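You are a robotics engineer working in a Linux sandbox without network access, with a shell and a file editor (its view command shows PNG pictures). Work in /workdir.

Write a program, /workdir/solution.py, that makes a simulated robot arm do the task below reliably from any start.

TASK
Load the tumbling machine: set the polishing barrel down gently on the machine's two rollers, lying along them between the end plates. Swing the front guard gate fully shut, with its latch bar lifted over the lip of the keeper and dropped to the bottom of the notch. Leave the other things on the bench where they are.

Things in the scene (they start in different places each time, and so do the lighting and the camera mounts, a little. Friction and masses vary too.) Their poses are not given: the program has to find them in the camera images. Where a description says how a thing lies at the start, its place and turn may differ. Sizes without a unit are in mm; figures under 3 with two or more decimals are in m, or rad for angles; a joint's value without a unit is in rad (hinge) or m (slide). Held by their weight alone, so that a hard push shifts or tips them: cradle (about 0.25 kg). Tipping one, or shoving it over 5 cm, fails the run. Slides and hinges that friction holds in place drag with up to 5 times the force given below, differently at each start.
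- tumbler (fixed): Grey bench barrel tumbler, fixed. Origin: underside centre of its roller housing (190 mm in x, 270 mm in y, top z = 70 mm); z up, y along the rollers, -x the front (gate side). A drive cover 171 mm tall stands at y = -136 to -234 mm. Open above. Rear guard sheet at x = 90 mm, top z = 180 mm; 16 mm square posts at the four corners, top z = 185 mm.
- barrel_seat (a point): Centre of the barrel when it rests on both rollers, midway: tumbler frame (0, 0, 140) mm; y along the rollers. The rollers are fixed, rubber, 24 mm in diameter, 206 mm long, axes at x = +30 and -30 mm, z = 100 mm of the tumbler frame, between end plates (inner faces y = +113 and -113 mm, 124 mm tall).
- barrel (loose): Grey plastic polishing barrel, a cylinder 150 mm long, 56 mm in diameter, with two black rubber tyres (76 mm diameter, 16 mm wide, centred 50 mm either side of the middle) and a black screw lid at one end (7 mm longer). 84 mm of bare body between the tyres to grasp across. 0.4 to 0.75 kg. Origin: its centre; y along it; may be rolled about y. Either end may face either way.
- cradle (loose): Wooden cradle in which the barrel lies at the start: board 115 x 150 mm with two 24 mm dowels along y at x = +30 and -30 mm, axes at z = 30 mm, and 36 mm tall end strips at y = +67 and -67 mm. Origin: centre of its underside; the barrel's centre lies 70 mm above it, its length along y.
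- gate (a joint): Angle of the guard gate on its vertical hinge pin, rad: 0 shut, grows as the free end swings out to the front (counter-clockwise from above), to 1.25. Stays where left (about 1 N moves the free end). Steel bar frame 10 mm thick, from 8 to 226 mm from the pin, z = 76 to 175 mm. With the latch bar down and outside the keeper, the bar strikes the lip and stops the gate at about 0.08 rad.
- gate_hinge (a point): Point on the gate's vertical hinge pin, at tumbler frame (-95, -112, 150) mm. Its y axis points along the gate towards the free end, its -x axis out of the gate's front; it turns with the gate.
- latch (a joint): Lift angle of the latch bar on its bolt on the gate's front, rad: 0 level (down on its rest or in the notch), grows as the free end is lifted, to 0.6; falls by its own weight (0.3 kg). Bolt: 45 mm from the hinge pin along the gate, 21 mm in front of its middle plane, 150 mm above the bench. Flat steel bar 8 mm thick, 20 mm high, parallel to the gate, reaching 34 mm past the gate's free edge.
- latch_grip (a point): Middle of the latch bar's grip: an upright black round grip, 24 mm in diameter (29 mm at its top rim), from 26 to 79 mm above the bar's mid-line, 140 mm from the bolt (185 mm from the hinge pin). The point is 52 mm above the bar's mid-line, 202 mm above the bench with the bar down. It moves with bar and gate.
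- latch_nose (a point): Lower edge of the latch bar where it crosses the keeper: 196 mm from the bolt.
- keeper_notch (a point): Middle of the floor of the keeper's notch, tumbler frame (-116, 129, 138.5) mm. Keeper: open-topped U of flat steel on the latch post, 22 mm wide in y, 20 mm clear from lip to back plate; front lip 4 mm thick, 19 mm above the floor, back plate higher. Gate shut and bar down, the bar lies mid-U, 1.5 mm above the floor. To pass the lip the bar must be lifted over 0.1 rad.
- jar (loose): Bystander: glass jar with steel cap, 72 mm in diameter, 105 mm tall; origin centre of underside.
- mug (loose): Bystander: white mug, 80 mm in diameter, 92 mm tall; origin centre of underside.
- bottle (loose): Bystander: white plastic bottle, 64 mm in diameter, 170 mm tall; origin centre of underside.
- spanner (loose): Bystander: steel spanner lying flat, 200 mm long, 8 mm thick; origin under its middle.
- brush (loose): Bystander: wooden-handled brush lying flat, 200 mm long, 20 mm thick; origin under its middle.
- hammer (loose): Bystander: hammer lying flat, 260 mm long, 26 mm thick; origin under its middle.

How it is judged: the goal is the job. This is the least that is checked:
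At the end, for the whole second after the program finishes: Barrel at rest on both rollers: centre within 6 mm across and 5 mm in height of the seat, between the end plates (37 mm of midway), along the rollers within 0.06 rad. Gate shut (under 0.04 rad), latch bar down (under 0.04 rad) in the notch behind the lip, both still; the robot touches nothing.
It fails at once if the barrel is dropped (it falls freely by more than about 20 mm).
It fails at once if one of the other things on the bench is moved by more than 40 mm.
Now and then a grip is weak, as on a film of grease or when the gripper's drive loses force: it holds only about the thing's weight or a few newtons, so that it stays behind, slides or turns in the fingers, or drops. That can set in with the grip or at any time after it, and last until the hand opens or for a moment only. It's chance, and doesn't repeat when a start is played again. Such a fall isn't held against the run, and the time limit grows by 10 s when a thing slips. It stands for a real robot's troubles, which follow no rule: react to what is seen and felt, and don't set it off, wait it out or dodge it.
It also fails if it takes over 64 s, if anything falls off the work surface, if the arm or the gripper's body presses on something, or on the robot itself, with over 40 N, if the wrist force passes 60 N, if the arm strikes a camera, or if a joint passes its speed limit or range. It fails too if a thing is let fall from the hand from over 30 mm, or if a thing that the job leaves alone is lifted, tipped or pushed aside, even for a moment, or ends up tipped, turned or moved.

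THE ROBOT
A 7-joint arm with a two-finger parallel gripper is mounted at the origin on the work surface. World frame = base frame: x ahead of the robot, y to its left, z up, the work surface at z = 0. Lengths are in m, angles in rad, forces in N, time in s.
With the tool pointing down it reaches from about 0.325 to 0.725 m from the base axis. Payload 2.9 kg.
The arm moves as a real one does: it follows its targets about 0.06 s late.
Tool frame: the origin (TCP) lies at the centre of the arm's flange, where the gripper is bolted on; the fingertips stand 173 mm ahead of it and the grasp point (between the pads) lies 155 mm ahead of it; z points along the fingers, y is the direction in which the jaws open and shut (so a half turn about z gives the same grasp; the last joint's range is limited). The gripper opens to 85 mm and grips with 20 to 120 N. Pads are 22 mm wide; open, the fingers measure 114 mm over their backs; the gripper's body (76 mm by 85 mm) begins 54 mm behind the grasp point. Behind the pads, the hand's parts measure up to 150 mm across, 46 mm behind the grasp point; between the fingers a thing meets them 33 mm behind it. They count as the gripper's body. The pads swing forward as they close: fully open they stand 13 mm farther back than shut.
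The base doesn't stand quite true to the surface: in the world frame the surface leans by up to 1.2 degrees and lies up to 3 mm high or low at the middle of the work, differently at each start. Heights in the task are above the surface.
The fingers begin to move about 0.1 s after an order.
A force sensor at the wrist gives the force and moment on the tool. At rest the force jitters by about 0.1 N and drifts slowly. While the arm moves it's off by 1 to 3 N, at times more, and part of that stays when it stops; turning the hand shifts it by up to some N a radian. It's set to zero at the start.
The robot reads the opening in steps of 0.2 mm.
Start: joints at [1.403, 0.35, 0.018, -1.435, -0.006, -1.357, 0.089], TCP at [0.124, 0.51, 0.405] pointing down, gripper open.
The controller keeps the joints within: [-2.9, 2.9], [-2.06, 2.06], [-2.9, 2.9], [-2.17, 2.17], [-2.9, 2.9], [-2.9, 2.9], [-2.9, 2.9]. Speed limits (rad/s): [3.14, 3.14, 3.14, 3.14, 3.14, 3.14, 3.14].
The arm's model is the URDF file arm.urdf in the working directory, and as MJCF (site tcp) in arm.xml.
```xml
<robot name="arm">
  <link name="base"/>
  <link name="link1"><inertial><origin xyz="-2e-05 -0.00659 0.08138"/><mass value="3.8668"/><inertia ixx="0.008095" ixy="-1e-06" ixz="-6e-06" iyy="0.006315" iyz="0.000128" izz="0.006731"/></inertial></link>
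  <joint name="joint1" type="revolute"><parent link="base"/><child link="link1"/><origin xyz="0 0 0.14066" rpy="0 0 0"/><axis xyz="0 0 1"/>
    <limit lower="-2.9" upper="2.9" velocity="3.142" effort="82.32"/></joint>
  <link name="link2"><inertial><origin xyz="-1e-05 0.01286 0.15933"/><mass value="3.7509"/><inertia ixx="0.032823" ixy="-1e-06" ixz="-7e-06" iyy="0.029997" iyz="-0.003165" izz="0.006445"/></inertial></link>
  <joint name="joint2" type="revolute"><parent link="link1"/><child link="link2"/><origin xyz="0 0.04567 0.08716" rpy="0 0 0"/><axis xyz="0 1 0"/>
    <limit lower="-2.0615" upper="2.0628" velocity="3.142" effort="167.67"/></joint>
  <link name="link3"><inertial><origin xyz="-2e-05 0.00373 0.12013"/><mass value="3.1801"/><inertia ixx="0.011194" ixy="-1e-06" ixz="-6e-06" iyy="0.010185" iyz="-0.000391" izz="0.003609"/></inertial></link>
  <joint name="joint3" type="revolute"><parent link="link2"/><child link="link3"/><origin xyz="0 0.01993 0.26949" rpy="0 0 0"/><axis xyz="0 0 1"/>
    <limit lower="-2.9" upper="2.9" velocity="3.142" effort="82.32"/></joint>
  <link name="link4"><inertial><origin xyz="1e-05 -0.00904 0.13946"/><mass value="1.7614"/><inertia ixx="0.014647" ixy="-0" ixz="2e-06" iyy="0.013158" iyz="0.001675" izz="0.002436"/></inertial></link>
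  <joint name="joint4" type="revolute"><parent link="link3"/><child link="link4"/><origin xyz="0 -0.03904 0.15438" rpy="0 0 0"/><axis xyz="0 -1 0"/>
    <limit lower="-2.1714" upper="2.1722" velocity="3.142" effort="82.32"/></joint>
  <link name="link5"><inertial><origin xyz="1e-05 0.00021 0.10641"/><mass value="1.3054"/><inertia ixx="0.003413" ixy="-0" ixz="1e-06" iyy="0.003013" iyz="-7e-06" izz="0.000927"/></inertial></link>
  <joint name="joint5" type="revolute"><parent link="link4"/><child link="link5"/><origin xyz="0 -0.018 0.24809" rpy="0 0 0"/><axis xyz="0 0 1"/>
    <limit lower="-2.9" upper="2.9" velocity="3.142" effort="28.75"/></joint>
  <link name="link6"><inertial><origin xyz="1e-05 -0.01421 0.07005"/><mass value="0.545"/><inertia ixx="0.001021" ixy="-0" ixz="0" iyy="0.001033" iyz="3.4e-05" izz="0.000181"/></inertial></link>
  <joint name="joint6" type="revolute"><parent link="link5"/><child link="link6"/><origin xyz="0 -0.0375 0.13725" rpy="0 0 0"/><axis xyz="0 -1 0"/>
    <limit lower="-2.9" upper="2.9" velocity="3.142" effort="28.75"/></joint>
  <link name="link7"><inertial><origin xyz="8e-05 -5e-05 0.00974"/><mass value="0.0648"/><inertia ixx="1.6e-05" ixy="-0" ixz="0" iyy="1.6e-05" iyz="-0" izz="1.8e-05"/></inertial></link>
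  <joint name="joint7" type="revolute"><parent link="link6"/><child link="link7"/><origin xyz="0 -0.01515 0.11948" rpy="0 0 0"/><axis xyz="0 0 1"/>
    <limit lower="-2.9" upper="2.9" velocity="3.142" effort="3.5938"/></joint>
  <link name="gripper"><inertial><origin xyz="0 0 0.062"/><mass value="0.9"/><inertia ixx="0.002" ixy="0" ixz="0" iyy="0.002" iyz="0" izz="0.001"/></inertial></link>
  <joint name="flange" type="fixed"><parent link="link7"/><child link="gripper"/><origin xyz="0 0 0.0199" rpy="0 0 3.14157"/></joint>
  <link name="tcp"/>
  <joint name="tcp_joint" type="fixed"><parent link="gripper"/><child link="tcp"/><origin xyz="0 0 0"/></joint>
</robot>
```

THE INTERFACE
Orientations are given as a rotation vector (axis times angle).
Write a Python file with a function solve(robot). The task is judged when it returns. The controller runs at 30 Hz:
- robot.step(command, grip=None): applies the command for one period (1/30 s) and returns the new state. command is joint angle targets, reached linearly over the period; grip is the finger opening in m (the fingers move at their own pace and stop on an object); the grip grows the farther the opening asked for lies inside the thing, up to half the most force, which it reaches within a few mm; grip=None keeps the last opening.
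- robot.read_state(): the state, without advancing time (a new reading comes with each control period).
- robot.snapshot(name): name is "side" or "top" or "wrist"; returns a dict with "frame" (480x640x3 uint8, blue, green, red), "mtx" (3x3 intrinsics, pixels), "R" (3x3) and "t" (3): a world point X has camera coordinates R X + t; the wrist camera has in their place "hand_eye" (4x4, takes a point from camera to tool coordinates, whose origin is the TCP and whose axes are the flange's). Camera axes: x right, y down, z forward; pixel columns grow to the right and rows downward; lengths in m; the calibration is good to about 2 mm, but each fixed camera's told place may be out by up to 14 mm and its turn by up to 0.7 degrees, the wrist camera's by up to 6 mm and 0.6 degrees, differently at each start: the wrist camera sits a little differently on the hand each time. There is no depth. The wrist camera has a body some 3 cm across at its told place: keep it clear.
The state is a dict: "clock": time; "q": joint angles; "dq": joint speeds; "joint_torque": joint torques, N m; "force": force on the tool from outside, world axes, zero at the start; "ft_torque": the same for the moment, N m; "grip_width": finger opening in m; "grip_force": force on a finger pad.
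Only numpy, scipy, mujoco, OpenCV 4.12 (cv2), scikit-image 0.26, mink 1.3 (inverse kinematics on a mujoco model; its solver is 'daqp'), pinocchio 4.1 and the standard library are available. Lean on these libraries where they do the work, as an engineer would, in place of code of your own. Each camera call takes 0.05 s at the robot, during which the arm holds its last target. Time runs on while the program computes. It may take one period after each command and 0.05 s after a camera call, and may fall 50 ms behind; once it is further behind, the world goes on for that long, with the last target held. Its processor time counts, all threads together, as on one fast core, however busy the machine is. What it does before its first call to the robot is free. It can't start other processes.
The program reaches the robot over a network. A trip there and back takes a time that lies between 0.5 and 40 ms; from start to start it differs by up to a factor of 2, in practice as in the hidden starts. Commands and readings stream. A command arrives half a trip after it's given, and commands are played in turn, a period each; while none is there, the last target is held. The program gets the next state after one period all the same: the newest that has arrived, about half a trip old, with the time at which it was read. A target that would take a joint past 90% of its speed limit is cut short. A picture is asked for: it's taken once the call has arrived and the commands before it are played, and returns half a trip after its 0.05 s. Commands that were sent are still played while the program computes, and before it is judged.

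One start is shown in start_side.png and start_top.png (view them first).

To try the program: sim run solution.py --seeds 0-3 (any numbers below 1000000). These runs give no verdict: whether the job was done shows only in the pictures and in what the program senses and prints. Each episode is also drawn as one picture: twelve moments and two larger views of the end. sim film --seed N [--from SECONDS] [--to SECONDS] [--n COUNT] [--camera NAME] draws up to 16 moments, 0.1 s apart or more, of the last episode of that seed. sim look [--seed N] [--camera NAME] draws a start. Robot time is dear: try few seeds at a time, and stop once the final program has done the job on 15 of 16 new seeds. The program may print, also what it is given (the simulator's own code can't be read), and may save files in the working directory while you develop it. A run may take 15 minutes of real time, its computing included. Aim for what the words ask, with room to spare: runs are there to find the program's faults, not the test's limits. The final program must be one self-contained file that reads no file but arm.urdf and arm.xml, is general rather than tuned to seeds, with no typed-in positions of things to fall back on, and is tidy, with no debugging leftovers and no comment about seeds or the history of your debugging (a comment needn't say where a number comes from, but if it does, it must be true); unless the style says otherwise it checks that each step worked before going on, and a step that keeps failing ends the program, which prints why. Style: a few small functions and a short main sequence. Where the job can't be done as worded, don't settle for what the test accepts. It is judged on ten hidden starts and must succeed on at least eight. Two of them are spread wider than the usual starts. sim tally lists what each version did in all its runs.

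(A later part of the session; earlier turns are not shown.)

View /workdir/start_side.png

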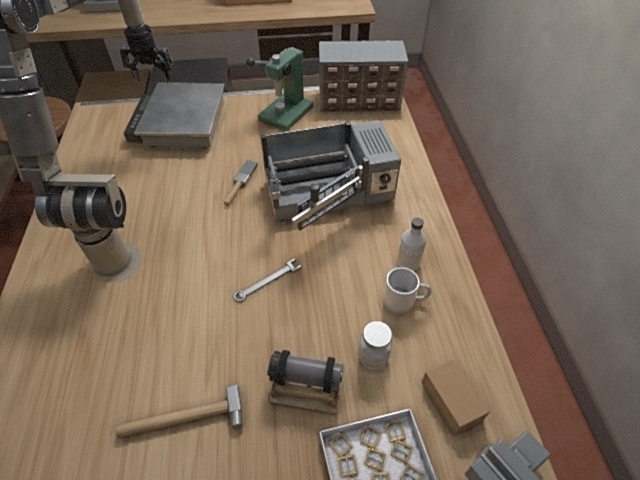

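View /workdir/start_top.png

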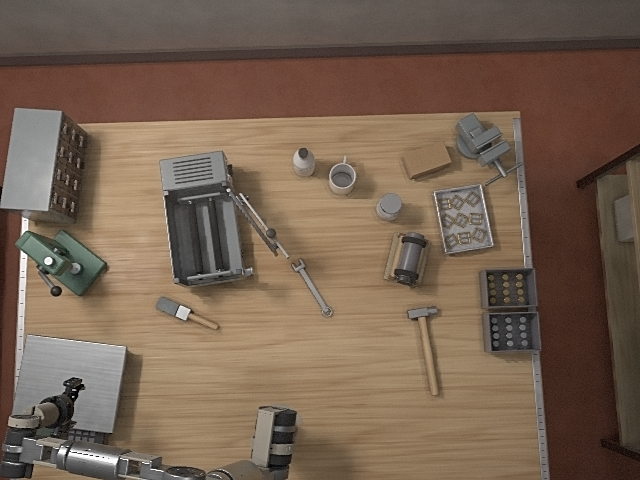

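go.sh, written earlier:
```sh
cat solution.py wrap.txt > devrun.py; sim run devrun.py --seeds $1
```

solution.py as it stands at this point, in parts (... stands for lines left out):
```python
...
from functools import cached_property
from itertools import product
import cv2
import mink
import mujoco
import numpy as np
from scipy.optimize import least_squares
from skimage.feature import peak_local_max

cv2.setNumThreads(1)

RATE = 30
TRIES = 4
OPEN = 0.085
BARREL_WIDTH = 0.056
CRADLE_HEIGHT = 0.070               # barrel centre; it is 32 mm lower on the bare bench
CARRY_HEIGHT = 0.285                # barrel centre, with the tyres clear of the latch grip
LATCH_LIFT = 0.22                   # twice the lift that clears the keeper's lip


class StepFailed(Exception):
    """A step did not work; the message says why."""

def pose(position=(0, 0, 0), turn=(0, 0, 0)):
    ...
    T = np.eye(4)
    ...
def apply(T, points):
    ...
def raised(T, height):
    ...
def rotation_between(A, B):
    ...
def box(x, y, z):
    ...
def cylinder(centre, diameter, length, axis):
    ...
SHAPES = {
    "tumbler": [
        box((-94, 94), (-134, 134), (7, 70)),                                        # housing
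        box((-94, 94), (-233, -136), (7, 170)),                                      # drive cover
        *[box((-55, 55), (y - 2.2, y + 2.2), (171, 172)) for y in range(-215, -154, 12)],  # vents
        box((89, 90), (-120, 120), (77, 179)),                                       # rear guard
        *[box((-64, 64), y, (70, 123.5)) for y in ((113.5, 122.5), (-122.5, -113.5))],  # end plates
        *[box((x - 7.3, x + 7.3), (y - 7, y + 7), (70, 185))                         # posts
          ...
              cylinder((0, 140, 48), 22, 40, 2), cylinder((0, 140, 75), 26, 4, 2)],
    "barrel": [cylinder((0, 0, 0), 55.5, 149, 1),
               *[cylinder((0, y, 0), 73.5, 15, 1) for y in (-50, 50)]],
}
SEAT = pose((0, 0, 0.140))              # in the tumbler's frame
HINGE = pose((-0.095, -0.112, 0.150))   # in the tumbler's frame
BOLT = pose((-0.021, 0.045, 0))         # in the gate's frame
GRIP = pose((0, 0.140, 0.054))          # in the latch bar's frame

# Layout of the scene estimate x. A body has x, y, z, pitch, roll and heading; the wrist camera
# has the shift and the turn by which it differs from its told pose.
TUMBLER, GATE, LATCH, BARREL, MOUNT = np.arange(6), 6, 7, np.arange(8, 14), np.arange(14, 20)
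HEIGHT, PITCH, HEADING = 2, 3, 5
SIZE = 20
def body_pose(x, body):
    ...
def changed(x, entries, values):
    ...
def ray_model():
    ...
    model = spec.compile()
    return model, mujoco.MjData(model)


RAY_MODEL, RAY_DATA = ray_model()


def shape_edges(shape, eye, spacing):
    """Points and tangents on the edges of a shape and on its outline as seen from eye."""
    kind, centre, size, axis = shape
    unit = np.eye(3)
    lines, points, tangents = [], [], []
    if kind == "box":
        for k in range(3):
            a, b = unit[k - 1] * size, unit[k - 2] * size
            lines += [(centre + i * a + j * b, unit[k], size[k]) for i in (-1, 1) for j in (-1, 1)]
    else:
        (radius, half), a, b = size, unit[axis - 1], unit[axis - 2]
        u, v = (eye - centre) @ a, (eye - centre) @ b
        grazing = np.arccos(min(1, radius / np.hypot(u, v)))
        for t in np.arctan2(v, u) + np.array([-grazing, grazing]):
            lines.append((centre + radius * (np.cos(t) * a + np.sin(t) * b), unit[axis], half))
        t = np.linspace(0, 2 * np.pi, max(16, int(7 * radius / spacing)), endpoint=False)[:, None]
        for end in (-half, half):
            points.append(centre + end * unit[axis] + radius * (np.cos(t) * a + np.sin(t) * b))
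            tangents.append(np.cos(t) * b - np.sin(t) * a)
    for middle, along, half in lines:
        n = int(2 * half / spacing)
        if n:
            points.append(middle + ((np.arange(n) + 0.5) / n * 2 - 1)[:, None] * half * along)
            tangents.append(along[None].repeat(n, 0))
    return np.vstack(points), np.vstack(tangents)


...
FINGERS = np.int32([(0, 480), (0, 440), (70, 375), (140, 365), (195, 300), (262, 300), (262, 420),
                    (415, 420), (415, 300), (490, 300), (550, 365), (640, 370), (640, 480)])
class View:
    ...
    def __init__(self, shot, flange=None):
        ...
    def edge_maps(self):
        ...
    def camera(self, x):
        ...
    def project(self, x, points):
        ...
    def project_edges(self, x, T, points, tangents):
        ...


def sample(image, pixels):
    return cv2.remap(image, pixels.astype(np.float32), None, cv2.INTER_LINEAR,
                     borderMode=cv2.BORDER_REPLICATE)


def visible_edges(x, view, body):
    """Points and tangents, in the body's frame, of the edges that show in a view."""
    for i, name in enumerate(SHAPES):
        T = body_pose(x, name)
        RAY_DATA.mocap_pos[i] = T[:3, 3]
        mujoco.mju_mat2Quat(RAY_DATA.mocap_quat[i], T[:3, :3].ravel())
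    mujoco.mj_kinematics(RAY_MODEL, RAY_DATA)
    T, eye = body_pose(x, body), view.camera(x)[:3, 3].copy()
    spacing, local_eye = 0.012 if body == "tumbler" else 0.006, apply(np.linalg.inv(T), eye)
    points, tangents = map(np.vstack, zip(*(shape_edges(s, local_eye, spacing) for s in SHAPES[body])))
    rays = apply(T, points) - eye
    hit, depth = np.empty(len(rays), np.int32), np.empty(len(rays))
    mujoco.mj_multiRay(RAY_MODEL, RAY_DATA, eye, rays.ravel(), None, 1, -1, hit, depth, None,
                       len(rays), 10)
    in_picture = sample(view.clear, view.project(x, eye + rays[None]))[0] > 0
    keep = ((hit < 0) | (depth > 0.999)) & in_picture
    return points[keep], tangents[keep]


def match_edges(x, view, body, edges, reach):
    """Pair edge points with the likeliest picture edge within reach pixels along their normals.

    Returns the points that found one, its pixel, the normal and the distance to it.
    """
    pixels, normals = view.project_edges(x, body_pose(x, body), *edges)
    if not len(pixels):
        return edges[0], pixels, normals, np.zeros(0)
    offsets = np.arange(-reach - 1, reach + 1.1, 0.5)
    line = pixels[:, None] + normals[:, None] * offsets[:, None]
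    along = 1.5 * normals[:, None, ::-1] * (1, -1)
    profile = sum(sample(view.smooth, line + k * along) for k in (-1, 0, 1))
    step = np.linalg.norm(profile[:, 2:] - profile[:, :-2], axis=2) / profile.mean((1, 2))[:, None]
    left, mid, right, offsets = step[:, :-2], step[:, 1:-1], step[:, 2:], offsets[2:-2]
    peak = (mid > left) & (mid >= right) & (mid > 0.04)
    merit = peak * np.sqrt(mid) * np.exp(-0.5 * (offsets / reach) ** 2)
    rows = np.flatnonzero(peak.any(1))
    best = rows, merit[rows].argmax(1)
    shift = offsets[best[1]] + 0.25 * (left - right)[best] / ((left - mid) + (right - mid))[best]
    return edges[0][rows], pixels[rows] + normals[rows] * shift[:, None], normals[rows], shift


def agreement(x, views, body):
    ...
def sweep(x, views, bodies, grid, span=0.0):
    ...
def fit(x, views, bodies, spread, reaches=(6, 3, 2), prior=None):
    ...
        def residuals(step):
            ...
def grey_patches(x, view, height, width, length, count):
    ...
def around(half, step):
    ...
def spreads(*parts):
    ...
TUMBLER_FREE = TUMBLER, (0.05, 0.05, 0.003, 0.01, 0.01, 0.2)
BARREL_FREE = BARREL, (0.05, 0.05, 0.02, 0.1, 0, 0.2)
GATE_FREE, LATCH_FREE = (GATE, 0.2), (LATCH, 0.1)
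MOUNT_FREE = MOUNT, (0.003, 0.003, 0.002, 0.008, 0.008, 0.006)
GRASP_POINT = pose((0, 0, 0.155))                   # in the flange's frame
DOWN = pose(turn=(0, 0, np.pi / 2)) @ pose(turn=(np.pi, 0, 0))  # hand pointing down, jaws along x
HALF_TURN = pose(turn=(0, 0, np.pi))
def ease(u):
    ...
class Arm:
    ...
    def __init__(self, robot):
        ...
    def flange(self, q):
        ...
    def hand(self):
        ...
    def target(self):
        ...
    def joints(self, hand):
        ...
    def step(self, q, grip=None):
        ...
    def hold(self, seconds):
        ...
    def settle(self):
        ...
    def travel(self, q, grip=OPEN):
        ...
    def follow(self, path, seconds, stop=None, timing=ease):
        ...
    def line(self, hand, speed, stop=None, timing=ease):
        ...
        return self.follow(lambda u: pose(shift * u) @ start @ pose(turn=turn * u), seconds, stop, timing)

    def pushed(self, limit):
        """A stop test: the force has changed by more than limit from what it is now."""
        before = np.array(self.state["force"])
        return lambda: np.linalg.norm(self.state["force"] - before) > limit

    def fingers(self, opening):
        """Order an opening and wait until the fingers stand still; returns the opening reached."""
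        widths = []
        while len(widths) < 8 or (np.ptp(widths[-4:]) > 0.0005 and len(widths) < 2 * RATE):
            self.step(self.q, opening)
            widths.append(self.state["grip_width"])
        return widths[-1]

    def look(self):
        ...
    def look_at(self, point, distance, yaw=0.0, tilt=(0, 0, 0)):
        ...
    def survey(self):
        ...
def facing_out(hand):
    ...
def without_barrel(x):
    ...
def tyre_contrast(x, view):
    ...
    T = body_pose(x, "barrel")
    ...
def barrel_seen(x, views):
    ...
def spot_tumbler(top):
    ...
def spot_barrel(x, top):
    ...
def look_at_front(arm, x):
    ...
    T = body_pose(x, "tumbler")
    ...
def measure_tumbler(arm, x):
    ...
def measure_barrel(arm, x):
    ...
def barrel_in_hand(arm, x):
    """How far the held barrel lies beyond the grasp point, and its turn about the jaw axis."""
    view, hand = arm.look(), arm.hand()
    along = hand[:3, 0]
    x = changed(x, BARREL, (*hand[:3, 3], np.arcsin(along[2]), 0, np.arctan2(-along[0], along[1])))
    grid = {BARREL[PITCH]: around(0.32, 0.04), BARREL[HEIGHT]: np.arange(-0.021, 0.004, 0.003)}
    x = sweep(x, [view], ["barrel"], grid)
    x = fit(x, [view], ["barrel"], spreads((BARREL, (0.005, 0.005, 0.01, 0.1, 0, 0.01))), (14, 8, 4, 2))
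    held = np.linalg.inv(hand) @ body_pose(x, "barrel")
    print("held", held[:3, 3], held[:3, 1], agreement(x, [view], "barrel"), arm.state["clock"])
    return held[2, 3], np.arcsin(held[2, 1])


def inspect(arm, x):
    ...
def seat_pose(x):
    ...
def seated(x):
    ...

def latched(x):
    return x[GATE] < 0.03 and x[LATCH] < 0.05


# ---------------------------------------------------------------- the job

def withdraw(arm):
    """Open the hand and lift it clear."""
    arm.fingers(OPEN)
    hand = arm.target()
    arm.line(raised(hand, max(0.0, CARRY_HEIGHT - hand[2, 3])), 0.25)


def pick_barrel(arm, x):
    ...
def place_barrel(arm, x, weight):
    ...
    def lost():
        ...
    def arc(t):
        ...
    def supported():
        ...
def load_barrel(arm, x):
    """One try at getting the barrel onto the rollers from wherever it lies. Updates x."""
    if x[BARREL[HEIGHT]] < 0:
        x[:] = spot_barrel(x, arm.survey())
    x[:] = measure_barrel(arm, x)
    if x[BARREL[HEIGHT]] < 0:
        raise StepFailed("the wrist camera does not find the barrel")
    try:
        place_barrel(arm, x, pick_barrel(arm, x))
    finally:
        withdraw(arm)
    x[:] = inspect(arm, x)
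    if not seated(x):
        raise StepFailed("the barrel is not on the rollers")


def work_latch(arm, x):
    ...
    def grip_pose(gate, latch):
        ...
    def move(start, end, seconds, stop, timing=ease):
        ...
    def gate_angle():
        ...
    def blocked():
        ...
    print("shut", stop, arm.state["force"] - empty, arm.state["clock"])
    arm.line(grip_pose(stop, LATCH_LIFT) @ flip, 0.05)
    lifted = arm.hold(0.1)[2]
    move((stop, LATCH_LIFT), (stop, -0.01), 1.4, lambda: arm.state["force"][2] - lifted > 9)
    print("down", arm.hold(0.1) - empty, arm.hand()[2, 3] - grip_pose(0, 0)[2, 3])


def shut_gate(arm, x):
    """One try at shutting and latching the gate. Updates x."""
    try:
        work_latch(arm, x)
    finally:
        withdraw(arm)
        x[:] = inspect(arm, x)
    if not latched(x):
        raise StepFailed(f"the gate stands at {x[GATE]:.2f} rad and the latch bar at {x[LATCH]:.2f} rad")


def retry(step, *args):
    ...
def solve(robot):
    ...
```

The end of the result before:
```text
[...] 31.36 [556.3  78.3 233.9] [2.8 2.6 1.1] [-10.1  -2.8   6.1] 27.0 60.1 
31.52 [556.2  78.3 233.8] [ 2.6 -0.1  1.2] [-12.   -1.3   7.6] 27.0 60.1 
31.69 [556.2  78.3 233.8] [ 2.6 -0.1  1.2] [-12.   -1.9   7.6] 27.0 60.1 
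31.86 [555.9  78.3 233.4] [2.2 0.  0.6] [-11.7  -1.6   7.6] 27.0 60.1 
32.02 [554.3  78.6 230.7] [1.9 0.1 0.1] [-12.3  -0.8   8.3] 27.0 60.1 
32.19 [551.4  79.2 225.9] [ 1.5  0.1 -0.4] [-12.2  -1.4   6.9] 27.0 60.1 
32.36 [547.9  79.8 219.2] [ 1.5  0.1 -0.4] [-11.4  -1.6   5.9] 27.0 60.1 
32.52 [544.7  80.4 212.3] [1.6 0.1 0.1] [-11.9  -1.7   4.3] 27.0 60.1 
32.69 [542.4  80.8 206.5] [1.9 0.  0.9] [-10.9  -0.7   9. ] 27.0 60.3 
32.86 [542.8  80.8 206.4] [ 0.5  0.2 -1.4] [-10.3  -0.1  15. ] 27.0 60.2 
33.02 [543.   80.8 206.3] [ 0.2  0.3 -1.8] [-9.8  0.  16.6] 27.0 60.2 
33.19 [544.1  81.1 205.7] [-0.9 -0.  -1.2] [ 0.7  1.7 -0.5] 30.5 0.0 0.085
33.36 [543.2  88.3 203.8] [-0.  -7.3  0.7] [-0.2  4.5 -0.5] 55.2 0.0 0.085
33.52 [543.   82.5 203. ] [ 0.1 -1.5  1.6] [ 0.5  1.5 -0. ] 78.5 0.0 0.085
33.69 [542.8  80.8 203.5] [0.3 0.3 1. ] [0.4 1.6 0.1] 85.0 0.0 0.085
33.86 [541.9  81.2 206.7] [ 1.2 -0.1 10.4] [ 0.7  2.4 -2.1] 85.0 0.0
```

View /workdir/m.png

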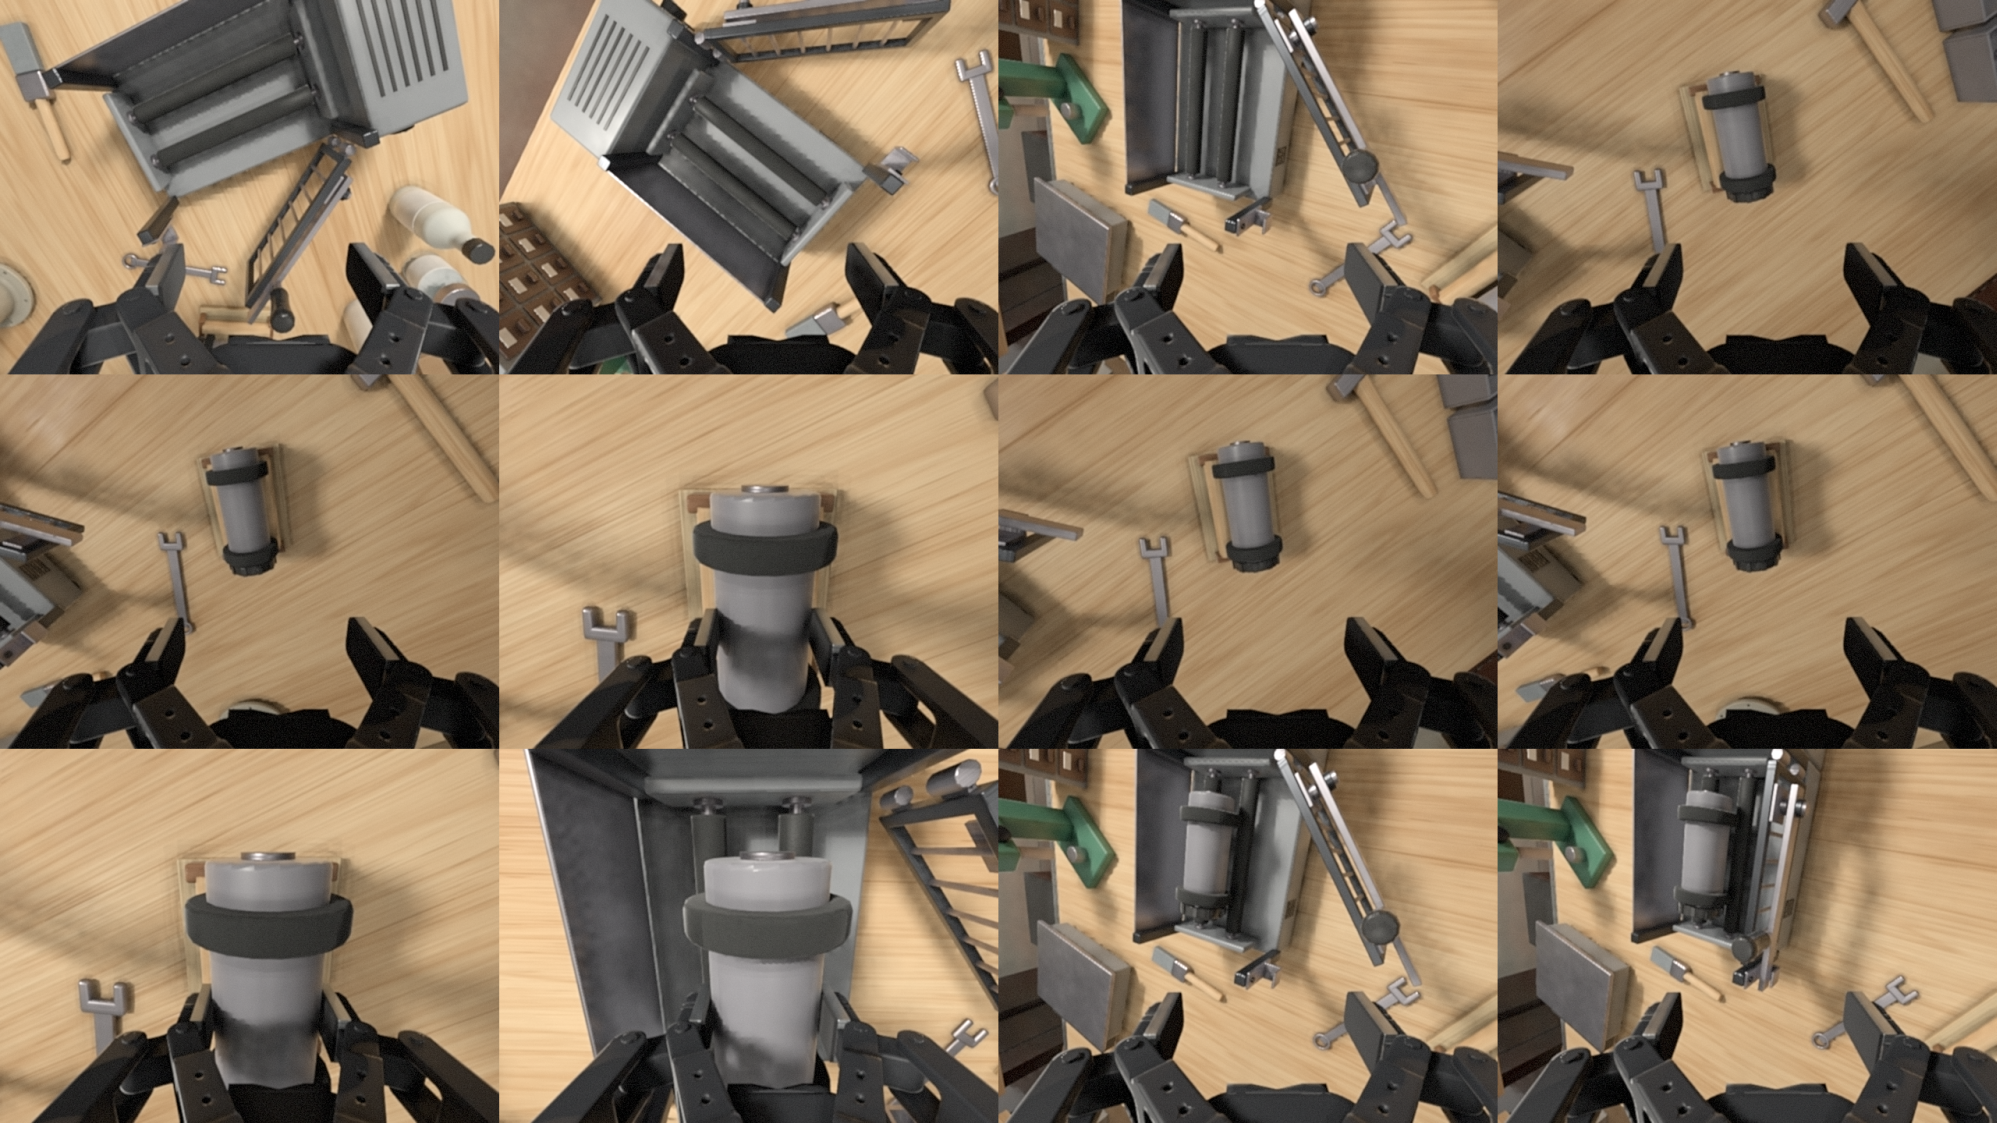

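```bash
cd /workdir; python - <<'E'
s=open('solution.py').read()
def rep(a,b):
    global s
    assert s.count(a)==1,a
    s=s.replace(a,b)
rep('''def shape_edges(''','''def cast_rays(x, origin, rays):
    """Share of each ray from origin that is free of the scene's shapes (above 1: all of it)."""
    for i, name in enumerate(SHAPES):
        T = body_pose(x, name)
        RAY_DATA.mocap_pos[i] = T[:3, 3]
        mujoco.mju_mat2Quat(RAY_DATA.mocap_quat[i], T[:3, :3].ravel())
    mujoco.mj_kinematics(RAY_MODEL, RAY_DATA)
    hit, depth = np.empty(len(rays), np.int32), np.empty(len(rays))
    mujoco.mj_multiRay(RAY_MODEL, RAY_DATA, origin.copy(), rays.ravel(), None, 1, -1, hit, depth,
                       None, len(rays), 100)
    return np.where(hit < 0, np.inf, depth)


def in_sight(x, origin, points):
    return cast_rays(x, origin, points - origin) > 0.999


def shape_edges(''')
s=s.replace('''def cast_rays(x, origin, rays):
    """Share of each ray from origin that is free of the scene's shapes (above 1: all of it)."""''','''def in_sight(x, origin, points):
    """For each point, whether the line to it from origin is free of the scene's shapes."""''').replace('''    hit, depth = np.empty(len(rays), np.int32), np.empty(len(rays))
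    mujoco.mj_multiRay(RAY_MODEL, RAY_DATA, origin.copy(), rays.ravel(), None, 1, -1, hit, depth,
                       None, len(rays), 100)
    return np.where(hit < 0, np.inf, depth)


def in_sight(x, origin, points):
    return cast_rays(x, origin, points - origin) > 0.999
''','''    hit, depth = np.empty(len(points), np.int32), np.empty(len(points))
    mujoco.mj_multiRay(RAY_MODEL, RAY_DATA, origin.copy(), (points - origin).ravel(), None, 1, -1,
                       hit, depth, None, len(points), 100)
    return (hit < 0) | (depth > 0.999)
''')
a=s.index("def visible_edges");b=s.index("def match_edges")
s=s[:a]+'''def visible_edges(x, view, body):
    """Points and tangents, in the body's frame, of the edges that show in a view."""
    T, eye = body_pose(x, body), view.camera(x)[:3, 3]
    spacing = 0.012 if body == "tumbler" else 0.006
    edges = [shape_edges(shape, apply(np.linalg.inv(T), eye), spacing) for shape in SHAPES[body]]
    points, tangents = map(np.vstack, zip(*edges))
    world = apply(T, points)
    keep = in_sight(x, eye, world) & (sample(view.clear, view.project(x, world[None]))[0] > 0)
    return points[keep], tangents[keep]


'''+s[b:]
rep('''    def fingers(self''','''    def grip_weak(self):
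        """Whether the pad force has fallen well below that of a sound grip, about 60 N."""
        return self.state["grip_force"] < 45

    def fingers(self''')
rep('''BARREL_WIDTH = 0.056
''','''BARREL_WIDTH = 0.056
BARREL_OPENING = 0.072              # of the fingers, on the way to and from the barrel
''')
rep('''    return held[2, 3], np.arcsin(held[2, 1])
''','''    if agreement(x, [view], "barrel") < 0.4:
        return None
    return held[2, 3], np.arcsin(held[2, 1])
''')
rep('''its turn about the jaw axis."""
    view, hand = arm.look(), arm.hand()''','''its turn about the jaw axis.

    Returns None if the wrist picture does not show it there.
    """
    view, hand = arm.look(), arm.hand()''')
a=s.index("def withdraw");b=s.index("def shut_gate")
s=s[:a]+'''def withdraw(arm, opening):
    """Open the hand and back it out along its fingers."""
    arm.fingers(opening)
    hand = arm.target()
    arm.line(backed_to(hand, max(CARRY_HEIGHT, hand[2, 3])), 0.22)


def backed_to(hand, height):
    """The hand's pose drawn back along its fingers to the given height."""
    return hand @ pose((0, 0, (height - hand[2, 3]) / hand[2, 2]))


def choose_grasp(x):
    """The most upright grasp across the barrel that the machine and its gate leave room for."""
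    slabs = (((-0.012, 0.012), 0.051, 0.014),    # fingers: x range, half width, z in the hand's frame
             ((-0.020, 0.020), 0.075, -0.046),   # knuckles
             ((-0.040, 0.040), 0.045, -0.054),   # gripper body
             ((0.060, 0.100), 0.025, -0.105),    # wrist camera
             ((-0.075, 0.075), 0.033, 0.0))      # the barrel on its way out
    outline = np.array([(a, b, z) for length, width, z in slabs
                        for a in np.linspace(*length, 9) for b in np.linspace(-width, width, 17)])
    upright = facing_out(body_pose(x, "barrel") @ DOWN)
    for lean, flip in product((0, 0.15, -0.15, 0.3, -0.3), (np.eye(4), HALF_TURN)):
        grasp = upright @ flip @ pose(turn=(lean, 0, 0)) @ pose((0, 0, -0.002))
        if in_sight(without_barrel(x), apply(grasp, np.array([0, 0, -5])), apply(grasp, outline)).all():
            return grasp
    raise StepFailed("the barrel lies too close to the machine to be grasped")


def pick_barrel(arm, x, grasp):
    """Grasp the barrel between its tyres and lift it just clear; returns its weight."""
    arm.travel(arm.joints(backed_to(grasp, CARRY_HEIGHT - 0.02)), BARREL_OPENING)
    above = grasp @ pose((0, 0, -0.065))
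    if arm.line(above, 0.17, arm.pushed(10)) or arm.line(grasp, 0.07, arm.pushed(10)):
        raise StepFailed("the hand met something on its way down to the barrel")
    empty = arm.hold(0.15)[2]
    width = arm.fingers(0.03)
    if abs(width - BARREL_WIDTH) > 0.005:
        raise StepFailed(f"the fingers closed to {width * 1000:.0f} mm, not on the barrel's body")
    if not arm.line(grasp @ pose((0, 0, -0.010)), 0.04, arm.grip_weak):
        held = barrel_in_hand(arm, x)
        weight = empty - arm.hold(0.1)[2]
        print("weight", weight, arm.state["grip_force"])
        if weight > 2.5 and held and held[0] < 0.009 and abs(held[1]) < 0.08 and not arm.grip_weak():
            return weight
    lower_until_supported(arm, grasp, empty)
    raise StepFailed("the barrel slipped in the fingers")


def barrel_lost(arm):
    return arm.state["grip_width"] < BARREL_WIDTH - 0.006


def lower_until_supported(arm, rest, empty):
    """Lower the hand towards rest until the vertical force is back at that of the empty hand."""
    def supported():
        return arm.state["force"][2] > empty - 0.5 or barrel_lost(arm)

    near = raised(rest, 0.010)
    drop = arm.target()[2, 3] - near[2, 3]
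    if supported() or (drop > 0 and arm.line(near, max(0.06, drop), supported)):
        return
    arm.line(raised(rest, -0.015), 0.015, supported, timing=float)


def place_barrel(arm, x, grasp, weight):
    """Carry the held barrel over the rollers and lower it until they take its weight."""
    start, seat = arm.target(), facing_out(seat_pose(x) @ DOWN)
    top, end = backed_to(start, CARRY_HEIGHT), raised(seat, 0.04)
    rise, shift, swing = top[:3, 3] - start[:3, 3], end[:3, 3] - top[:3, 3], rotation_between(start, end)

    def arc(t):
        up, across, down = (ease(np.clip((t - a) / (b - a), 0, 1))
                            for a, b in ((0, 0.4), (0.25, 0.82), (0.72, 1)))
        return pose(rise * up + shift * (across, across, down)) @ start @ pose(turn=swing * across)

    empty = arm.state["force"][2] + weight
    if arm.follow(lambda u: arc(0.3 * u), 1.0, arm.grip_weak, timing=float):
        arm.hold(0.2)
        lower_until_supported(arm, grasp, empty)
        raise StepFailed("the grip weakened while lifting the barrel")
    if arm.follow(lambda u: arc(0.3 + 0.7 * u), 2.33, lambda: barrel_lost(arm), timing=float):
        print("The barrel slipped out of the hand.")
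        return
    depth, turn = barrel_in_hand(arm, x) or (0.01, 0)
    rest = seat @ pose(turn=(0, turn, 0)) @ pose((0, 0, -depth))
    lower_until_supported(arm, rest, arm.hold(0.1)[2] + weight)
    print("touch", (arm.hand() - rest)[:3, 3], arm.hold(0.1))


def load_barrel(arm, x):
    """One try at getting the barrel onto the rollers from wherever it lies. Updates x."""
    if x[BARREL[HEIGHT]] < 0:
        x[:] = spot_barrel(x, arm.survey())
    x[:] = measure_barrel(arm, x)
    if x[BARREL[HEIGHT]] < 0:
        raise StepFailed("the wrist camera does not find the barrel")
    grasp = choose_grasp(x)
    try:
        place_barrel(arm, x, grasp, pick_barrel(arm, x, grasp))
    finally:
        withdraw(arm, BARREL_OPENING)
    x[:] = inspect(arm, x)
    if not seated(x):
        raise StepFailed("the barrel is not on the rollers")


class LatchGrip:
    """Leads the hand along the arcs that the gate's hinge and the bar's bolt allow the grip."""

    def __init__(self, arm, x):
        self.arm, self.x, self.angles = arm, x, x[[GATE, LATCH]]
        self.give, self.flip, self.empty = 0.0, np.eye(4), None
        midway = self.hand((x[GATE] / 2, 0))
        self.flip = np.linalg.inv(midway) @ facing_out(midway)

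    def bar(self, angles):
        return body_pose(changed(self.x, [GATE, LATCH], angles), "latch")

    def hand(self, angles):
        return self.bar(angles) @ pose(GRIP * (1 + self.give)) @ DOWN @ self.flip

    def force(self):
        """Force on the hand in the bar's axes: -x out of the gate's front, z up."""
        return (self.arm.state["force"] - self.empty) @ self.bar(self.angles)[:3, :3]

    def gate_angle(self):
        """The gate's angle as the hand's measured position tells it."""
        to_hinge = np.linalg.inv(body_pose(self.x, "tumbler") @ HINGE)
        now, shut = (apply(to_hinge, T[:3, 3]) for T in (self.arm.hand(), self.hand((0, self.angles[1]))))
        return np.arctan2(now[1], now[0]) - np.arctan2(shut[1], shut[0])

    def take(self):
        grasp = self.hand(self.angles)
        self.arm.travel(self.arm.joints(raised(grasp, 0.07)), GRIP_OPENING)
        self.arm.settle()
        if self.arm.line(grasp, 0.08, self.arm.pushed(10)):
            raise StepFailed("the hand met something on its way down to the latch grip")
        self.empty = self.arm.hold(0.2)
        width = self.arm.fingers(0.0)
        if not 0.018 < width < 0.034:
            raise StepFailed(f"the fingers closed to {width * 1000:.0f} mm, not on the latch grip")

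    def move(self, gate, latch, seconds, stop, timing=ease):
        """Move to the given angles, yielding to force along the line from the bolt to the grip."""
        start = self.angles

        def path(u):
            strain = self.force() @ GRIP / np.linalg.norm(GRIP)
            self.give = np.clip(self.give + 2e-4 * (strain - np.clip(strain, -3, 3)), -0.06, 0.06)
            self.angles = start + u * (np.array([gate, latch]) - start)
            return self.hand(self.angles)

        return self.arm.follow(path, seconds, stop, timing)


def work_latch(arm, x):
    """Lift the latch bar by its grip, swing the gate until it stops and lower the bar."""
    def trouble():
        return arm.grip_weak() or np.linalg.norm(grip.force()) > 25

    grip, opened, near = LatchGrip(arm, x), x[GATE], min(x[GATE], 0.12)
    grip.take()
    if (grip.move(opened, LATCH_LIFT, 0.9, trouble)
            or grip.move(near, LATCH_LIFT, 0.2 + 3 * (opened - near), trouble)):
        print("The latch grip slipped or met resistance.")
    else:
        grip.move(-0.06, LATCH_LIFT, (near + 0.06) / 0.11, lambda: grip.force()[0] < -12, float)
    arm.hold(0.1)
    stop = grip.gate_angle()
    print("shut", stop, grip.force(), grip.give, arm.state["clock"])
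    grip.move(stop, grip.angles[1], 0.4, None)
    grip.move(stop, -0.01, 1.4, lambda: grip.force()[2] > 7)
    print("down", grip.force(), grip.angles, grip.give)


'''+s[b:]
rep("        withdraw(arm)\n","        withdraw(arm, GRIP_OPENING)\n")
rep("GRIP = pose((0, 0.140, 0.054))          #","GRIP = np.array((0, 0.140, 0.054))      #")
rep("CRADLE_HEIGHT = 0.070 ","GRIP_OPENING = 0.060                # likewise for the latch grip\nCRADLE_HEIGHT = 0.070 ")
open('solution.py','w').write(s)
E
cat > t6.py <<'E'
from solution import *
np.set_printoptions(precision=2,suppress=True,linewidth=200)
x=np.zeros(20);x[:7]=[.6,.17,0,0,0,np.pi/2,.7]
for bx in np.arange(.7,.3,-.03):
    r=''
    for by in np.arange(.17,-.25,-.015):
        x[BARREL]=[bx,by,.14 if by>.16 else .038,0,0,np.pi/2]
        try: g=choose_grasp(x);r+='.' if g[2,2]<-.999 else 'l'
        except StepFailed: r+='#'
    print('%.2f'%bx,r)
E
python t6.py; bash go.sh 10-17
```

```text
0.70 ##############ll.............
0.67 ################ll...........
0.64 .################ll..........
0.61 .##################ll........
0.58 .####################l.......
0.55 .#####################ll.....
0.52 .#########.###########ll.....
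0.49 .#########...#######ll.......
0.46 .########l......ll#ll........
0.43 .########....................
0.40 .####........................
0.37 .............................
0.34 .............................
0.31 .............................
seed 10: ran (36.73 s, 2.83 s of it while the program computed)
  peaks (forces smoothed over 0.04 s; joint_speed as a share of its limit): {'wrist_N': 15.81, 'joint_speed': 0.62}
  printed:
    tumbler [ 0.6101  0.1548  0.0031  0.0119 -0.0051  1.6843  0.5855] [ 0.0033 -0.0003 -0.0052  0.0047  0.0012  0.0065] [0.86, 0.87, 0.81]
    spot [3.62, 2.38, 2.14, 2.27, 1.76, 1.7]
    barrel [ 0.5429 -0.4028  0.0693  0.0388  0.      1.9758] 0.7667560321715817 [0.43, 0.49] 10.95
    held [0.001  0.0003 0.0004] [ 0.9999  0.0003 -0.0143] 0.7391304347826086 16.0583
    weight 5.493092601803209 64.0307629108429
    held [0.0009 0.0004 0.0009] [ 0.9998 -0.0006 -0.0178] 0.7391304347826086 19.7167
    touch [ 0.0003 -0.0001  0.002 ] [0.1401 0.9067 3.4283]
    inspect [-0.0013 -0.0011  0.0012] [-0.0092  0.9999  0.0112] [0.5836 0.    ] [0.74, 0.8, 0.88, 0.91] 0.46093386 24.1417
    shut -0.005976808832916625 [ -9.9875 -10.155   -6.2966] -0.002014416016905935 31.25
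    down [-1.1692  4.787   7.1074] [-0.006  -0.0068] -0.008619940181748756
    inspect [-0.0018 -0.001   0.0011] [-0.005   0.9999  0.0123] [ 0.0049 -0.0029] [0.72, 0.85, 0.76, 0.93] 0.45724994 35.15
    Done: the barrel is on the rollers and the gate is shut and latched.
    data/r965400.pkl
seed 11: ran (37.88 s, 2.67 s of it while the program computed)
  peaks (forces smoothed over 0.04 s; joint_speed as a share of its limit): {'wrist_N': 13.26, 'joint_speed': 0.63}
  printed:
    tumbler [ 0.6338  0.1569 -0.0027 -0.0108  0.0064  1.406   0.5217] [-0.0007 -0.001  -0.0051  0.0076 -0.0117  0.005 ] [0.84, 0.92, 0.86]
    spot [3.56, 2.09, 2.14, 1.82, 1.61, 2.09]
    barrel [ 0.4369 -0.4044  0.0708  0.019   0.      1.5404] 0.8646408839779005 [0.41, 0.44] 11.1667
    held [ 0.0002 -0.0001  0.0029] [ 0.9998 -0.0036 -0.0184] 0.8305084745762712 15.7833
    weight 6.922235127327243 64.1755485534668
    held [ 0.0002 -0.0004  0.0038] [ 0.9997 -0.0023 -0.0233] 0.75 19.7333
    touch [ 0.0002 -0.0001  0.0014] [-0.7948  1.2902  3.9868]
    inspect [-0.0016 -0.0002  0.0011] [-0.0155  0.9997  0.0192] [0.5218 0.    ] [0.68, 0.79, 0.8, 0.87] 0.43266952 24.525
    shut -0.009082491354292843 [-8.6995 -2.7186 -3.1371] -0.019877558573799435 31.7083
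    down [-2.7732  2.6857  6.2204] [-0.0091 -0.01  ] 0.005213045753882901
    inspect [-0.0015 -0.0001  0.0009] [-0.0132  0.9998  0.0178] [ 0.0031 -0.0062] [0.66, 0.84, 0.85, 0.88] 0.4318207 36.2417
    Done: the barrel is on the rollers and the gate is shut and latched.
    data/r383804.pkl
seed 12: ran (37.23 s, 2.67 s of it while the program computed)
  peaks (forces smoothed over 0.04 s; joint_speed as a share of its limit): {'wrist_N': 13.46, 'joint_speed': 0.63}
  printed:
    tumbler [ 0.5795  0.2045  0.0007 -0.0151  0.011   1.4236  0.5045] [-0.0005  0.0029  0.0008  0.0045  0.0018  0.0031] [0.81, 0.87, 0.82]
    spot [3.75, 2.12, 2.28, 1.62, 1.83, 1.77]
    barrel [ 0.4787 -0.2891  0.0757 -0.0025  0.      1.494 ] 0.7859078590785907 [0.44, 0.45] 11.2417
    held [0.0015 0.     0.0014] [ 1.     -0.0031 -0.0076] 0.6434782608695652 15.625
    weight 6.204171096815715 64.10239219665527
    held [ 0.0003 -0.      0.0025] [ 1.     -0.0021 -0.0003] 0.7043478260869566 19.3167
    touch [0.0002 0.0001 0.0029] [-0.9173  1.2627  2.9663]
    inspect [-0.002  -0.0001  0.0007] [ 0.0086  0.9998 -0.0171] [0.5113 0.    ] [0.72, 0.8, 0.83, 0.85] 0.4563303 23.85
    shut -0.007448809467250239 [-12.306    4.4848   0.6737] -0.013865473398255883 31.1583
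    down [-3.4246  3.8983  7.2864] [-0.0074 -0.0068] 0.0015612479602131603
    inspect [-0.002  -0.      0.0008] [ 0.0075  0.9999 -0.0144] [0.0156 0.0078] [0.72, 0.8, 0.8, 0.82] 0.45354658 35.6583
    Done: the barrel is on the rollers and the gate is shut and latched.
    data/r489022.pkl
seed 13: ran (36.32 s, 2.74 s of it while the program computed)
  peaks (forces smoothed over 0.04 s; joint_speed as a share of its limit): {'wrist_N': 11.22, 'joint_speed': 0.62}
  printed:
    tumbler [ 0.629   0.1997  0.0028  0.0086 -0.0022  1.4549  0.4918] [-0.003   0.0021 -0.0003  0.0025 -0.0081  0.0055] [0.83, 0.86, 0.8]
    spot [3.46, 2.23, 2.09, 1.84, 1.71, 2.12]
    barrel [ 0.4634 -0.2661  0.0737  0.014   0.      0.8907] 0.8140161725067385 [0.41, 0.41] 11.0167
    held [-0.0014 -0.0008  0.0023] [1.     0.0037 0.003 ] 0.6727272727272727 15.375
    weight 6.72666395822652 64.17796611785889
    held [-0.002  -0.0003  0.0032] [1.     0.0044 0.0041] 0.7454545454545455 19.0333
    touch [ 0.0004 -0.0003  0.0019] [-1.1337  1.2715  5.3264]
    inspect [-0.0001  0.0004 -0.0008] [-0.017   0.9998  0.0086] [0.4966 0.    ] [0.78, 0.86, 0.87, 0.73] 0.41087395 23.5667
    shut -0.003870877369307024 [-9.0758  3.0386  0.1018] -0.01966583671223803 30.5417
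    down [-2.5729  2.2569  6.1314] [-0.0039 -0.01  ] 0.0007844284895549377
    inspect [-0.001   0.0002 -0.0001] [-0.0076  1.      0.0022] [0.0095 0.0096] [0.78, 0.86, 0.8, 0.75] 0.41370416 34.7417
    Done: the barrel is on the rollers and the gate is shut and latched.
    data/r438457.pkl
seed 14: ran (37.08 s, 2.21 s of it while the program computed)
  peaks (forces smoothed over 0.04 s; joint_speed as a share of its limit): {'wrist_N': 11.96, 'joint_speed': 0.62}
  printed:
    tumbler [ 0.6261  0.1694 -0.0001 -0.0072  0.0133  1.7255  0.7717] [-0.0026 -0.0002 -0.0021  0.004   0.0024  0.0023] [0.84, 0.83, 0.9]
    spot [3.51, 2.15, 2.11, 1.74, 2.01, 2.1]
    barrel [ 0.4348 -0.4667  0.0744  0.0082  0.      1.2125] 0.8502824858757062 [0.35, 0.35] 10.7833
    held [ 0.0002 -0.0001  0.0017] [ 1.     -0.0009 -0.0002] 0.6696428571428571 15.2583
    weight 6.356817573022829 64.11372900009155
    held [ 0.0005 -0.0002  0.002 ] [ 1.     -0.0026 -0.0082] 0.7168141592920354 18.8417
    touch [ 0.0004 -0.0001  0.0033] [-1.4768  0.6025  2.185 ]
    inspect [ 0.0007 -0.0009 -0.0013] [-0.001   1.      0.0072] [0.7736 0.    ] [0.73, 0.85, 0.75, 0.77] 0.4086417 23.3917
    shut -0.00555003753508454 [-10.9629  -2.8681  -3.1002] 0.00673511433328238 31.6583
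    down [-2.3032  0.2917  5.1483] [-0.0056 -0.01  ] 0.00574470752392297
    inspect [ 0.0004 -0.0009 -0.0011] [-0.0028  1.      0.0065] [ 0.0037 -0.0058] [0.77, 0.8, 0.82, 0.85] 0.40403664 35.5917
    Done: the barrel is on the rollers and the gate is shut and latched.
    data/r195896.pkl
seed 15: ran (36.53 s, 1.85 s of it while the program computed)
  peaks (forces smoothed over 0.04 s; joint_speed as a share of its limit): {'wrist_N': 18.18, 'joint_speed': 0.63}
  printed:
    tumbler [ 0.5867  0.2086  0.0047  0.0185 -0.0145  1.7316  0.8685] [ 0.0024 -0.0032 -0.0011 -0.0038 -0.0051 -0.0033] [0.66, 0.65, 0.76]
    spot [3.24, 2.1, 1.95, 1.61, 1.81, 1.57]
    barrel [ 0.4313 -0.3309  0.066   0.0323  0.      1.399 ] 0.8054794520547945 [0.38, 0.36] 10.2417
    held [ 0.0024 -0.0029  0.0008] [ 1.      0.0018 -0.0027] 0.8095238095238095 14.625
    weight 5.75985988437746 64.06350016593933
    held [ 0.0022 -0.0027  0.0013] [ 1.      0.0037 -0.006 ] 0.6826923076923077 18.2917
    touch [ 0.0002 -0.0006  0.0029] [ 0.5026 -1.6719  3.2031]
    inspect [0.0007 0.0035 0.0024] [-0.0019  0.9997 -0.0225] [0.8695 0.    ] [0.52, 0.87, 0.84, 0.87] 0.41533524 22.6167
    shut 0.0061761565286082565 [-13.2003 -14.3495  -6.0671] -0.026564496792905738 30.8917
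    down [-2.9417  4.8706  4.0771] [ 0.0062 -0.01  ] -0.028024899885054022
    inspect [0.001  0.0033 0.0025] [-0.0013  0.9997 -0.0225] [-0.0147 -0.0406] [0.55, 0.81, 0.8, 0.79] 0.41226882 34.9917
    Done: the barrel is on the rollers and the gate is shut and latched.
    data/r191540.pkl
seed 16: ran (44.29 s, 2.48 s of it while the program computed)
  peaks (forces smoothed over 0.04 s; joint_speed as a share of its limit): {'wrist_N': 16.46, 'joint_speed': 0.62}
  printed:
    tumbler [0.6387 0.1922 0.0011 0.0033 0.0104 1.6825 0.6807] [ 0.0017 -0.0007 -0.0001  0.0084 -0.0068  0.    ] [0.81, 0.85, 0.79]
    spot [3.64, 2.11, 2.1, 1.61, 2.33, 1.64]
    barrel [ 0.5022 -0.3424  0.0773  0.0084  0.      1.1888] 0.8543956043956044 [0.39, 0.4] 10.3583
    load_barrel: the barrel slipped in the fingers.
    barrel [ 0.5021 -0.3427  0.0781  0.0089  0.      1.1872] 0.8409090909090909 [0.38, 0.39] 18.15
    held [-0.0001  0.0008 -0.001 ] [ 0.9989 -0.0057  0.0464] 0.4649122807017544 22.45
    weight 5.1310044572766405 63.877408504486084
    held [-0.0004  0.0004  0.0049] [ 1.      0.0047 -0.0041] 0.7522123893805309 26.1083
    touch [ 0.0002 -0.      0.0032] [-1.8381  1.1226  2.2947]
    inspect [-0.0016  0.0001  0.0009] [ 0.0096  0.9999 -0.0124] [0.6813 0.    ] [0.71, 0.81, 0.85, 0.91] 0.35501182 30.5667
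    shut -0.0070409780005449285 [ -8.7158 -10.8625  -7.4161] -0.0030527146035274825 38.275
    down [-1.3664  3.9103  5.2433] [-0.007 -0.01 ] -0.009685133681811075
    inspect [-0.001   0.0004  0.001 ] [ 0.0044  1.     -0.0031] [ 0.0041 -0.0049] [0.74, 0.74, 0.87, 0.9] 0.35223007 42.675
    Done: the barrel is on the rollers and the gate is shut and latched.
    data/r846923.pkl
seed 17: ran (35.74 s, 2.69 s of it while the program computed)
  peaks (forces smoothed over 0.04 s; joint_speed as a share of its limit): {'wrist_N': 15.51, 'joint_speed': 0.63}
  printed:
    tumbler [ 0.6262  0.1571  0.0062 -0.0018 -0.0095  1.5062  0.4952] [-0.      0.0049  0.0021  0.0047 -0.0022 -0.001 ] [0.73, 0.87, 0.84]
    spot [3.33, 1.71, 2.03, 1.63, 1.75, 1.68]
    barrel [ 0.3999 -0.4765  0.0681  0.0207  0.      1.0701] 0.8567415730337079 [0.44, 0.41] 11.2417
    held [ 0.0003 -0.0005  0.003 ] [ 0.9999 -0.0005 -0.012 ] 0.864406779661017 15.55
    weight 4.908197516771914 63.8269579410553
    held [ 0.0005 -0.0004  0.0023] [ 0.9999  0.0019 -0.012 ] 0.6949152542372882 19.2167
    touch [ 0.0002 -0.0002  0.0043] [0.1757 0.5289 2.9917]
    inspect [-0.0019 -0.0003  0.0011] [-0.0023  1.     -0.0077] [0.4978 0.    ] [0.78, 0.76, 0.8, 0.89] 0.4019817 23.3083
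    shut -0.004062279818297654 [ -8.5423 -11.095   -6.9611] -0.002194370205862255 30.175
    down [-2.8804  3.3149  7.3329] [-0.0041 -0.0046] 0.004065099172995274
    inspect [-0.0017 -0.0001  0.0014] [-0.0063  1.      0.0026] [ 0.0042 -0.0033] [0.81, 0.84, 0.82, 0.91] 0.39993346 34.2083
    Done: the barrel is on the rollers and the gate is shut and latched.
    data/r070257.pkl
seed 10 drawn, picture: /workdir/pics/film_23_10.png
seed 11 drawn, picture: /workdir/pics/film_23_11.png
seed 12 drawn, picture: /workdir/pics/film_23_12.png
seed 13 drawn, picture: /workdir/pics/film_23_13.png
seed 14 drawn, picture: /workdir/pics/film_23_14.png
seed 15 drawn, picture: /workdir/pics/film_23_15.png
seed 16 drawn, picture: /workdir/pics/film_23_16.png
seed 17 drawn, picture: /workdir/pics/film_23_17.png
8 run
```

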